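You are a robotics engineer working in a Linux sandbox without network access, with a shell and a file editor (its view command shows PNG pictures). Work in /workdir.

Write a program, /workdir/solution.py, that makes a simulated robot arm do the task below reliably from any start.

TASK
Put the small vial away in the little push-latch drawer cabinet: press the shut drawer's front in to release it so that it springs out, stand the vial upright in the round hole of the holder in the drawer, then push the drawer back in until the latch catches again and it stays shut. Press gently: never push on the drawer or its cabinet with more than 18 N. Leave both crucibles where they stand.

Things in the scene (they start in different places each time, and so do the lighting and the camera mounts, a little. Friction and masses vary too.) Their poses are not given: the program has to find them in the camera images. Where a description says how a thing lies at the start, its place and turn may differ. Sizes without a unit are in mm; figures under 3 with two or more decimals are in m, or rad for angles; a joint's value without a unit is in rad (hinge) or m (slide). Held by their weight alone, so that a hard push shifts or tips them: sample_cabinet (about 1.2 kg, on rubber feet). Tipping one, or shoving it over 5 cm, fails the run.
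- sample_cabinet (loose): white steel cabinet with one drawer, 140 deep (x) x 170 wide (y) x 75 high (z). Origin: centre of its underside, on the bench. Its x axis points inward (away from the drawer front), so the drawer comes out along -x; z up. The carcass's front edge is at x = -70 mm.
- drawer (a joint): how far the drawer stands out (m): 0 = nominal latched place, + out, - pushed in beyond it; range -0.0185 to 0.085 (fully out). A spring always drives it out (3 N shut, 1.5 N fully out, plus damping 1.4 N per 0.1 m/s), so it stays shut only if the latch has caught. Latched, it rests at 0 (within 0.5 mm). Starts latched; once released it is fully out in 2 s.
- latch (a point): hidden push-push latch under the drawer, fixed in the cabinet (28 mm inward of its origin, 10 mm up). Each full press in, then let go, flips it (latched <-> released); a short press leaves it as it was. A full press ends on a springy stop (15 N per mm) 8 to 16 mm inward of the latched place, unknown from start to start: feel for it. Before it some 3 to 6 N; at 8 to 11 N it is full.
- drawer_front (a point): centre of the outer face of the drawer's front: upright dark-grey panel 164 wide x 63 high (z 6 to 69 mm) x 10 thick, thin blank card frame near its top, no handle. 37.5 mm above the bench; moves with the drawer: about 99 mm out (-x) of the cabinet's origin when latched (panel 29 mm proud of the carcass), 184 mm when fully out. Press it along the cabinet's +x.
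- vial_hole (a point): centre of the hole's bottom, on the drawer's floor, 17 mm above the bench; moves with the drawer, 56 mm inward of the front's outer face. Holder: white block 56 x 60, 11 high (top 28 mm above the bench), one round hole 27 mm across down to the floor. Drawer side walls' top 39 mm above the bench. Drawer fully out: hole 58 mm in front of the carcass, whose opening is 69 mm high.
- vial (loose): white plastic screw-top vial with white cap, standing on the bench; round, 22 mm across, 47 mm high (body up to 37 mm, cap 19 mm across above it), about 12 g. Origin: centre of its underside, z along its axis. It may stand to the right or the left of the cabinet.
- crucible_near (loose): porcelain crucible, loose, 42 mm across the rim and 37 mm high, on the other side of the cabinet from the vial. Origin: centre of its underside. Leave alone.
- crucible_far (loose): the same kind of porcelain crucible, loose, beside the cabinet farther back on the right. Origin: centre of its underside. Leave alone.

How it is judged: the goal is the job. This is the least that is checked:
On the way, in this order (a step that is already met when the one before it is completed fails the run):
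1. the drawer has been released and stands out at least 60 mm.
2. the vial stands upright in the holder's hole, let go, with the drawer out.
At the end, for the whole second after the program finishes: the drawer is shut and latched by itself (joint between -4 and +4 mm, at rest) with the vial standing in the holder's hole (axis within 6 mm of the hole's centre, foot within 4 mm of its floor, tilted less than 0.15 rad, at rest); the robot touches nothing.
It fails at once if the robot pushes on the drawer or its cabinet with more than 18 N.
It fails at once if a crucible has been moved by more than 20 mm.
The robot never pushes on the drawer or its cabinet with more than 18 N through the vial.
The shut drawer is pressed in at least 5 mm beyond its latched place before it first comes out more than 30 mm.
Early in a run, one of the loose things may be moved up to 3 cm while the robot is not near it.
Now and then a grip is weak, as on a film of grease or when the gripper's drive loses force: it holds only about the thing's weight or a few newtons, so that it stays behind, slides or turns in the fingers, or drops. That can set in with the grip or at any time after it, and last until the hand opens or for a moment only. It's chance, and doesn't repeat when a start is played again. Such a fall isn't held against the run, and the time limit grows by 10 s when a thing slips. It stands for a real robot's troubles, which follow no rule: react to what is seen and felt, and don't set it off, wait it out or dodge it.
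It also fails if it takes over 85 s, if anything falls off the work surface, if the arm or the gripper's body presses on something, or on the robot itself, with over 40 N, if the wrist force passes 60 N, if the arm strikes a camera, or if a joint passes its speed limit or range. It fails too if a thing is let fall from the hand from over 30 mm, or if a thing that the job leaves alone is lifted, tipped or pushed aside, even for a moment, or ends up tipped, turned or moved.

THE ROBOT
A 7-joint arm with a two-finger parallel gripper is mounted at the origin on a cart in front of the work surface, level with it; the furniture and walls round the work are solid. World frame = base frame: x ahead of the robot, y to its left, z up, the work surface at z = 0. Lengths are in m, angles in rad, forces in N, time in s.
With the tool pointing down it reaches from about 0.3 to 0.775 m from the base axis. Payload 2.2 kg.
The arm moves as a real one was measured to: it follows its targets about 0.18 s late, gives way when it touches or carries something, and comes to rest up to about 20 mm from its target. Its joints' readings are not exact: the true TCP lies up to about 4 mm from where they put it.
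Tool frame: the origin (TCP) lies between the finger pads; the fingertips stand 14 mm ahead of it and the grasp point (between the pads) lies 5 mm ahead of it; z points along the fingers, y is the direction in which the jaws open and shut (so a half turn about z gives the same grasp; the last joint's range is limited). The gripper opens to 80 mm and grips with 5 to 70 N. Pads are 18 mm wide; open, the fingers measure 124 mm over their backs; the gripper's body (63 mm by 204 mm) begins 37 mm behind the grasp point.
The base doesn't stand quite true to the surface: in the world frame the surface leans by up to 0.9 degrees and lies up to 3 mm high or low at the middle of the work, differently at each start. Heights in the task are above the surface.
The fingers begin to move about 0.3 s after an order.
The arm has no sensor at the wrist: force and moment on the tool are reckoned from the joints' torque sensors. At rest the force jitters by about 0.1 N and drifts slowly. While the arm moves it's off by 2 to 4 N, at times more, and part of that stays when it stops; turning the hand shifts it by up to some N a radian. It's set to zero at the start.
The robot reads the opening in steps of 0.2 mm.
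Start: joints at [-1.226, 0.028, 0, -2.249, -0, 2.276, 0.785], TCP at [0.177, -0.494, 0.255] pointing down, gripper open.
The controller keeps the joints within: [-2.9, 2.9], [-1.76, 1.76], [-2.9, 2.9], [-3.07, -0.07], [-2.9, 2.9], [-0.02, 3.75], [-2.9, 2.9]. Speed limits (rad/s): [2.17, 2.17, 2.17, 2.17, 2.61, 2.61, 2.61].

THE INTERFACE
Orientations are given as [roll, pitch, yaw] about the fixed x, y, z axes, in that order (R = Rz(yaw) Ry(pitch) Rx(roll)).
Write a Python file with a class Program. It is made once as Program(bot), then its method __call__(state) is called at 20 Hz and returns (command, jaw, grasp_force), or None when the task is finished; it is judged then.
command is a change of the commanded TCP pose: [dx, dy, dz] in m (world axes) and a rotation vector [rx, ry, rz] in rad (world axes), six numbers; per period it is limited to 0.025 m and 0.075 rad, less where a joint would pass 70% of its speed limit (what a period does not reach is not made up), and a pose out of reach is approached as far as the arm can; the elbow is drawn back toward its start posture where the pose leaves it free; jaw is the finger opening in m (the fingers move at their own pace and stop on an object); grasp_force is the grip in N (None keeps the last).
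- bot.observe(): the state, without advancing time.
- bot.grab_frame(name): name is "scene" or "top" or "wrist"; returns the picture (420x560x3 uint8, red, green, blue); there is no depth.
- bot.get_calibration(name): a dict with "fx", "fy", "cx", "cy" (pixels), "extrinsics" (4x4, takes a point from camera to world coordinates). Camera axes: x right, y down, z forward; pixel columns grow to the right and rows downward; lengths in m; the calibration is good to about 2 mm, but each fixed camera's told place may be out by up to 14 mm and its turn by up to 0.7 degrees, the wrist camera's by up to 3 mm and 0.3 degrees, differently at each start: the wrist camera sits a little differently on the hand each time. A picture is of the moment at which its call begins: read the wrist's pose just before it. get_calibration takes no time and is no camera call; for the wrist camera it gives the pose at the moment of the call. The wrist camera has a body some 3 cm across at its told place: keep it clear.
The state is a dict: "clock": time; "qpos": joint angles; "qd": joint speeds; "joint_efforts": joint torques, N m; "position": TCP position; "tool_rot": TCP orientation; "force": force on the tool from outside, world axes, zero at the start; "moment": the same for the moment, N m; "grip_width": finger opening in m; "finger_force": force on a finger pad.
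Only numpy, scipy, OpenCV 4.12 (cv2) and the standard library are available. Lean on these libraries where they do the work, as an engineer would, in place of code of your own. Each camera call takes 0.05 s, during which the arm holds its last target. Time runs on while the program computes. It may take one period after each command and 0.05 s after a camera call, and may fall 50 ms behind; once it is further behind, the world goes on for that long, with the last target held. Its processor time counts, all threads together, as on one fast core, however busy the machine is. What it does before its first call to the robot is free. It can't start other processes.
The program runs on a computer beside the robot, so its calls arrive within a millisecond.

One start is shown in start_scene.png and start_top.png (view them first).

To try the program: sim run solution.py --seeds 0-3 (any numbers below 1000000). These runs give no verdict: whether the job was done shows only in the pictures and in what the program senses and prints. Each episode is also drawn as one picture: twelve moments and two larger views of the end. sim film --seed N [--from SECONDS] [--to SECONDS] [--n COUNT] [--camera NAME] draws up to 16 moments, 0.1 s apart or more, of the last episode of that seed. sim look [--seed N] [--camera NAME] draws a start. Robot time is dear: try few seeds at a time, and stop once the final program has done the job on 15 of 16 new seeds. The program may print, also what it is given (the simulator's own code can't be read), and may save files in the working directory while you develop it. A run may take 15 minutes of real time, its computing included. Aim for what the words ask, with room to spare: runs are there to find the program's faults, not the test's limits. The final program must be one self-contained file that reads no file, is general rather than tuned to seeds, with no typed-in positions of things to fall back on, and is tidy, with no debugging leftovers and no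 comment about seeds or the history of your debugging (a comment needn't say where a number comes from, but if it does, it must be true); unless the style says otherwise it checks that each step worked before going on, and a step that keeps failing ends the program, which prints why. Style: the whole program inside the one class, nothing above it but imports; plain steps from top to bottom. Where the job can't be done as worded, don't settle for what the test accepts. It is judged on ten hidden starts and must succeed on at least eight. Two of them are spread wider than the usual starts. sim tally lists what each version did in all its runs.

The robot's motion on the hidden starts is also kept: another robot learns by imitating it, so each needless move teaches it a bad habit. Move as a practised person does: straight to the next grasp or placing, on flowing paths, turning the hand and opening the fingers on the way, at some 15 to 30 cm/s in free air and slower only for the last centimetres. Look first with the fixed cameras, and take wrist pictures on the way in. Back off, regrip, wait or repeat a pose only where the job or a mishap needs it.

View /workdir/start_scene.png

View /workdir/start_top.png

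```bash
cd /workdir; ls -la; sim --help; sim run --help; sim look --help; sim film --help; nproc; python3 -c "import cv2,scipy,numpy;print(cv2.__version__,scipy.__version__,numpy.__version__)"
```

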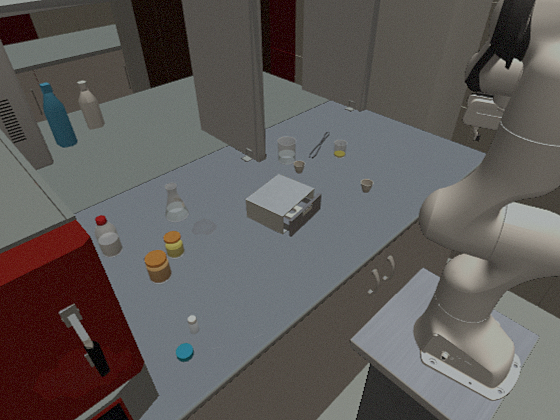

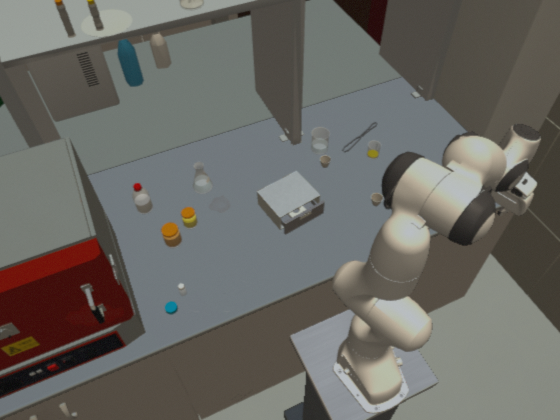

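```text
total 700
drwxr-xr-x  3 agent agent   4096 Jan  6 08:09 .
drwxr-xr-x 23 root  root    4096 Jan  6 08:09 ..
drwxr-xr-x  2 agent agent   4096 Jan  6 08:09 pics
-rw-r--r--  1 agent agent 408642 Jan  1  1970 start_scene.png
-rw-r--r--  1 agent agent 292197 Jan  1  1970 start_top.png
usage: sim [-h] {run,look,film,tally} ...

positional arguments:
  {run,look,film,tally}

options:
  -h, --help            show this help message and exit
usage: sim run [-h] [--seeds SEEDS] [--film] program

positional arguments:
  program

options:
  -h, --help     show this help message and exit
  --seeds SEEDS
  --film
usage: sim look [-h] [--seed SEED] [--camera CAMERA]

options:
  -h, --help       show this help message and exit
  --seed SEED
  --camera CAMERA
usage: sim film [-h] [--seed SEED] [--from START] [--to STOP] [--n N]
                [--camera CAMERA]

options:
  -h, --help       show this help message and exit
  --seed SEED
  --from START
  --to STOP
  --n N
  --camera CAMERA
4
4.12.0 1.16.1 2.3.5
```

```bash
cd /workdir; mkdir -p dev; cat > dev/cap.py <<'E'
import numpy as np, cv2, pickle, time, os
class Program:
    def __init__(s,bot):
        s.bot=bot
    def __call__(s,st):
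        d={'st':st}
        for n in ('scene','top','wrist'):
            d[n]=(s.bot.get_calibration(n),[s.bot.grab_frame(n) for _ in range(2)])
        i=0
        while os.path.exists(f'/workdir/dev/cap{i}.pkl'): i+=1
        pickle.dump(d,open(f'/workdir/dev/cap{i}.pkl','wb'))
        print(i)
        if i==0:
            print(st)
            for n in ('scene','top','wrist'): print(n,d[n][0])
        return None
E
time sim run dev/cap.py --seeds 0-7; ls pics dev; sim tally
```

```text
seed 0: ran (1.6 s)
  peaks (forces smoothed over 0.04 s; joint_speed as a share of its limit): {'wrist_N': 0.05, 'joint_speed': 0.0}
  printed:
    3
seed 1: ran (1.6 s)
  peaks (forces smoothed over 0.04 s; joint_speed as a share of its limit): {'wrist_N': 0.08, 'joint_speed': 0.0}
  printed:
    2
seed 2: ran (1.6 s)
  peaks (forces smoothed over 0.04 s; joint_speed as a share of its limit): {'wrist_N': 0.06, 'joint_speed': 0.0}
  printed:
    1
seed 3: ran (1.6 s)
  peaks (forces smoothed over 0.04 s; joint_speed as a share of its limit): {'wrist_N': 0.07, 'joint_speed': 0.0}
  printed:
    0
    {'clock': 0.0, 'qpos': array([-1.22609854e+00,  2.76520253e-02,  9.96148228e-05, -2.25256594e+00,
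            4.07674503e-06,  2.27659503e+00,  7.85401254e-01]), 'qd': array([ 2.27049379e-04,  1.29952406e-03, -4.13648270e-04, -1.36848939e-03,
           -2.01310495e-04, -1.02272488e-03, -6.92559236e-05]), 'joint_efforts': array([ -0.44296867, -29.45933233,  -0.40917937,  21.46157264,
             0.48131237,   2.43695966,   0.03078167]), 'position': array([ 0.17696554, -0.49274108,  0.25314097]), 'tool_rot': array([-3.14158682,  0.00362294, -1.22600585]), 'force': array([0., 0., 0.]), 'moment': array([-0.0024016 , -0.00333865, -0.00510538]), 'finger_force': 0.0, 'grip_width': 0.08058499999999999}
    scene {'fx': 387.34551246714085, 'fy': 387.34551246714085, 'cx': 280.10422683931733, 'cy': 209.30179595366013, 'extrinsics': array([[-0.68190754, -0.45859938,  0.56981463, -0.13157504],
           [-0.73141366,  0.42112525, -0.53636516,  0.61689577],
           [ 0.0060134 , -0.78252165, -0.62259434,  0.78442817],
           [ 0.        ,  0.        ,  0.        ,  1.        ]])}
    top {'fx': 483.43051071290586, 'fy': 483.43051071290586, 'cx': 283.15365720504263, 'cy': 210.35519261469128, 'extrinsics': array([[-0.43725711, -0.7018519 ,  0.56232565, -0.39262373],
           [-0.89928528,  0.3478969 , -0.2650542 ,  0.40785111],
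           [-0.00960256, -0.62158801, -0.78328547,  1.34381234],
           [ 0.        ,  0.        ,  0.        ,  1.        ]])}
    wrist {'fx': 382.3660477484049, 'fy': 382.3660477484049, 'cx': 285.2413157754274, 'cy': 203.5871318478423, 'extrinsics': array([[-9.41195923e-01, -3.21522768e-01, -1.03794722e-01,
             1.87014574e-01],
           [-3.37860372e-01,  8.94972107e-01,  2.91333652e-01,
            -5.59308820e-01],
           [-7.77021017e-04,  3.09270169e-01, -9.50973900e-01,
             3.31602347e-01],
           [ 0.00000000e+00,  0.00000000e+00,  0.00000000e+00,
             1.00000000e+00]])}
seed 4: ran (1.6 s)
  peaks (forces smoothed over 0.04 s; joint_speed as a share of its limit): {'wrist_N': 0.05, 'joint_speed': 0.0}
  printed:
    6
seed 5: ran (1.6 s)
  peaks (forces smoothed over 0.04 s; joint_speed as a share of its limit): {'wrist_N': 0.05, 'joint_speed': 0.0}
  printed:
    4
seed 6: ran (1.6 s)
  peaks (forces smoothed over 0.04 s; joint_speed as a share of its limit): {'wrist_N': 0.07, 'joint_speed': 0.0}
  printed:
    5
seed 7: ran (1.6 s)
  peaks (forces smoothed over 0.04 s; joint_speed as a share of its limit): {'wrist_N': 0.06, 'joint_speed': 0.0}
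  printed:
    7
8 run
dev:
cap.py
cap0.pkl
cap1.pkl
cap2.pkl
cap3.pkl
cap4.pkl
cap5.pkl
cap6.pkl
cap7.pkl

pics:
version 1, dev/cap.py: 8 runs, on seeds 0-7; peak wrist force 0 N, highest fall 0 mm, largest shift of a thing to be left alone 0 mm
The program as it stands hasn't run.

real	0m11.229s
user	0m0.026s
sys	0m0.004s
```

```bash
cd /workdir; cat > dev/v1.py <<'E'
import pickle,cv2,numpy as np
D=[pickle.load(open(f'dev/cap{i}.pkl','rb')) for i in range(8)]
for n in ('scene','top'):
    ims=[cv2.resize(d[n][1][0][100:380,90:430,::-1],None,fx=2,fy=2,interpolation=cv2.INTER_CUBIC) for d in D]
    cv2.imwrite(f'dev/{n}_a.png',np.vstack([np.hstack(ims[0:2]),np.hstack(ims[2:4])]))
    cv2.imwrite(f'dev/{n}_b.png',np.vstack([np.hstack(ims[4:6]),np.hstack(ims[6:8])]))
cv2.imwrite('dev/w.png',np.hstack([d['wrist'][1][0][...,::-1] for d in D[:2]]))
for d in D: print(d['scene'][0]['extrinsics'][:3,3],d['top'][0]['extrinsics'][:3,3],d['top'][0]['fx'],(d['top'][1][0].astype(float)-d['top'][1][1]).std(),(d['scene'][1][0].astype(float)-d['scene'][1][1]).std())
E
python3 dev/v1.py
```

View /workdir/dev/scene_a.png

View /workdir/dev/scene_b.png

View /workdir/dev/top_a.png

View /workdir/dev/w.png

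```text
[-0.13157504  0.61689577  0.78442817] [-0.39262373  0.40785111  1.34381234] 483.43051071290586 1.3273269596292387 4.9290540306576
[-0.13407676  0.59858747  0.79313571] [-0.39043062  0.39940351  1.36614276] 483.43051071290586 1.318127415496985 4.6484758888798
[-0.09535267  0.62204087  0.79053719] [-0.36356841  0.42605727  1.33765024] 483.43051071290586 1.3323212994853166 4.7796559743576665
[-0.12455028  0.59404728  0.79634645] [-0.3696464   0.42142701  1.3443985 ] 483.43051071290586 1.3107677847265653 4.60658633042009
[-0.11571053  0.62356512  0.79517908] [-0.40030836  0.40363675  1.35867929] 483.43051071290586 1.3709448416213572 4.930022046880841
[-0.09651854  0.63379456  0.8241199 ] [-0.38175796  0.40162789  1.36999438] 483.43051071290586 1.3533509709841545 4.86875940716698
[-0.10752421  0.63149912  0.81882666] [-0.36492113  0.426504    1.32969919] 483.43051071290586 1.3497264212063556 4.777882566230459
[-0.14560592  0.60434432  0.78594149] [-0.39071553  0.41482674  1.32494134] 483.43051071290586 1.3566500251733122 4.83909550601954
```

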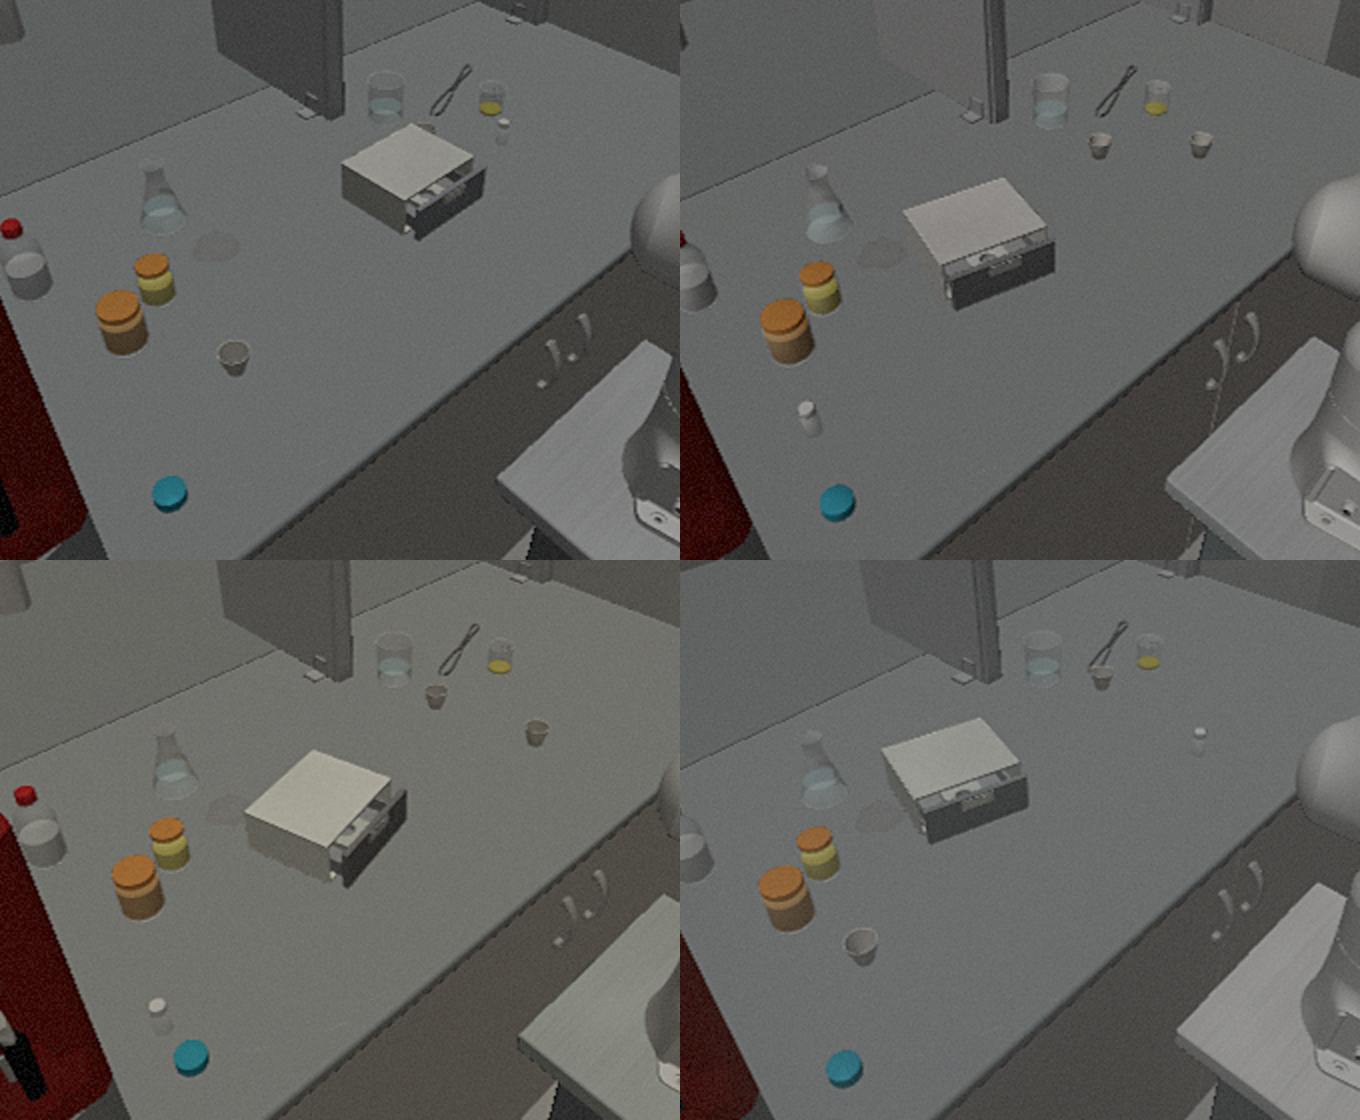

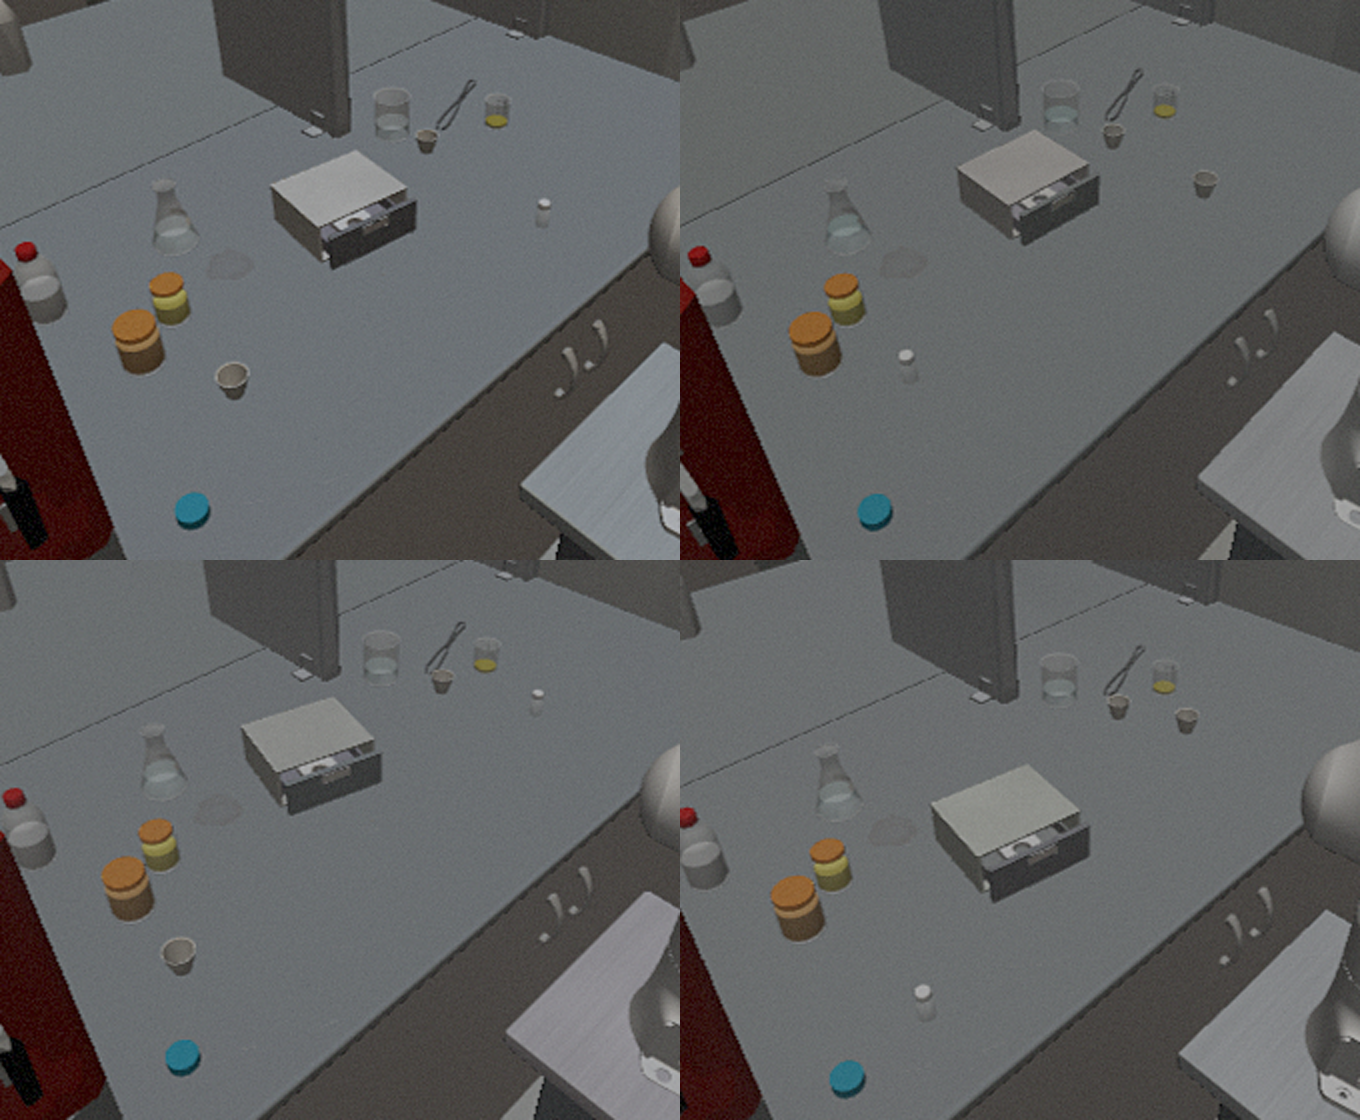

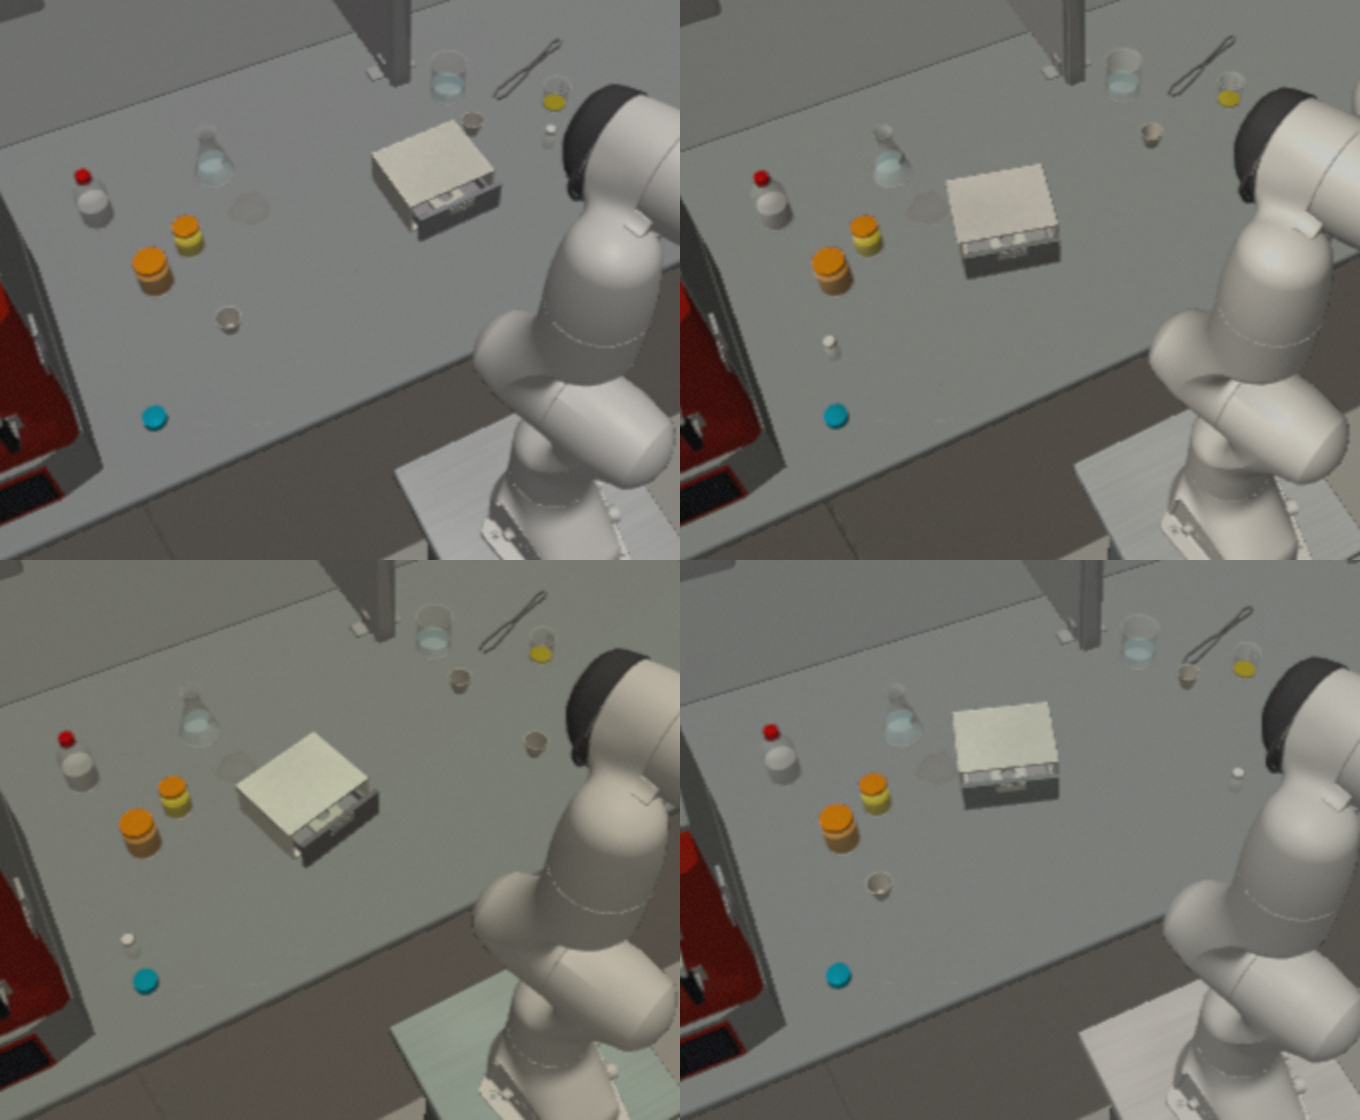

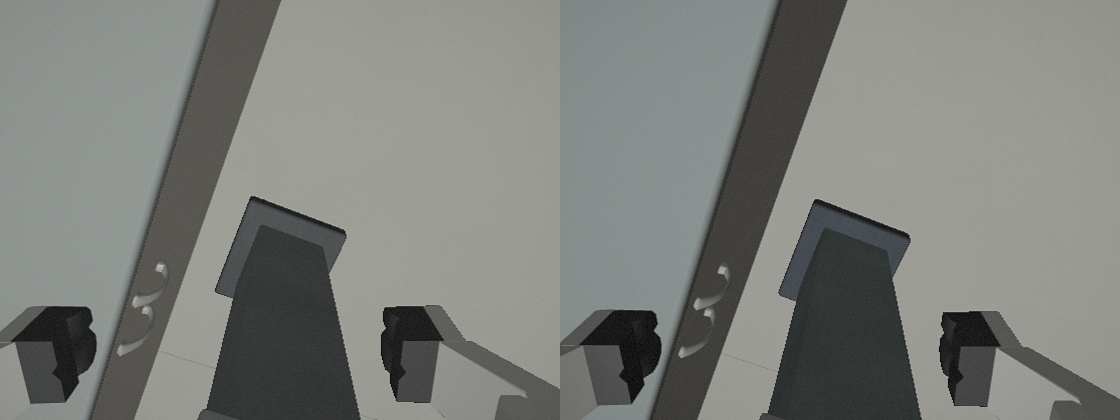

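```bash
cd /workdir; cat > dev/v2.py <<'E'
import pickle,cv2,numpy as np
D=[pickle.load(open(f'dev/cap{i}.pkl','rb')) for i in range(8)]
def rect(cal,im,z,res=0.002):
    xs=np.arange(0.95,0.2,-res); ys=np.arange(0.6,-0.6,-res)
    X,Y=np.meshgrid(xs,ys,indexing='ij')
    P=np.stack([X,Y,np.full_like(X,z)],-1)
    E=cal['extrinsics']; c=(P-E[:3,3])@E[:3,:3]
    u=(c[...,0]/c[...,2]*cal['fx']+cal['cx']).astype('f4'); v=(c[...,1]/c[...,2]*cal['fy']+cal['cy']).astype('f4')
    o=cv2.remap(im[...,::-1].copy(),u,v,cv2.INTER_CUBIC)
    o=cv2.convertScaleAbs(o,alpha=1.3)
    for x in np.arange(0.3,0.95,0.1):
        for y in np.arange(-0.5,0.55,0.1):
            cv2.circle(o,(int(round((0.6-y)/res)),int(round((0.95-x)/res))),1,(0,0,255) if abs(y)>.01 and abs(x-.5)>.01 else (0,255,0),-1)
    return o
cv2.imwrite('dev/r.png',np.vstack([np.hstack([rect(d[n][0],d[n][1][0],0.047) for n in ('scene','top')]) for d in D[:4]]))
E
python3 dev/v2.py
```

View /workdir/dev/r.png

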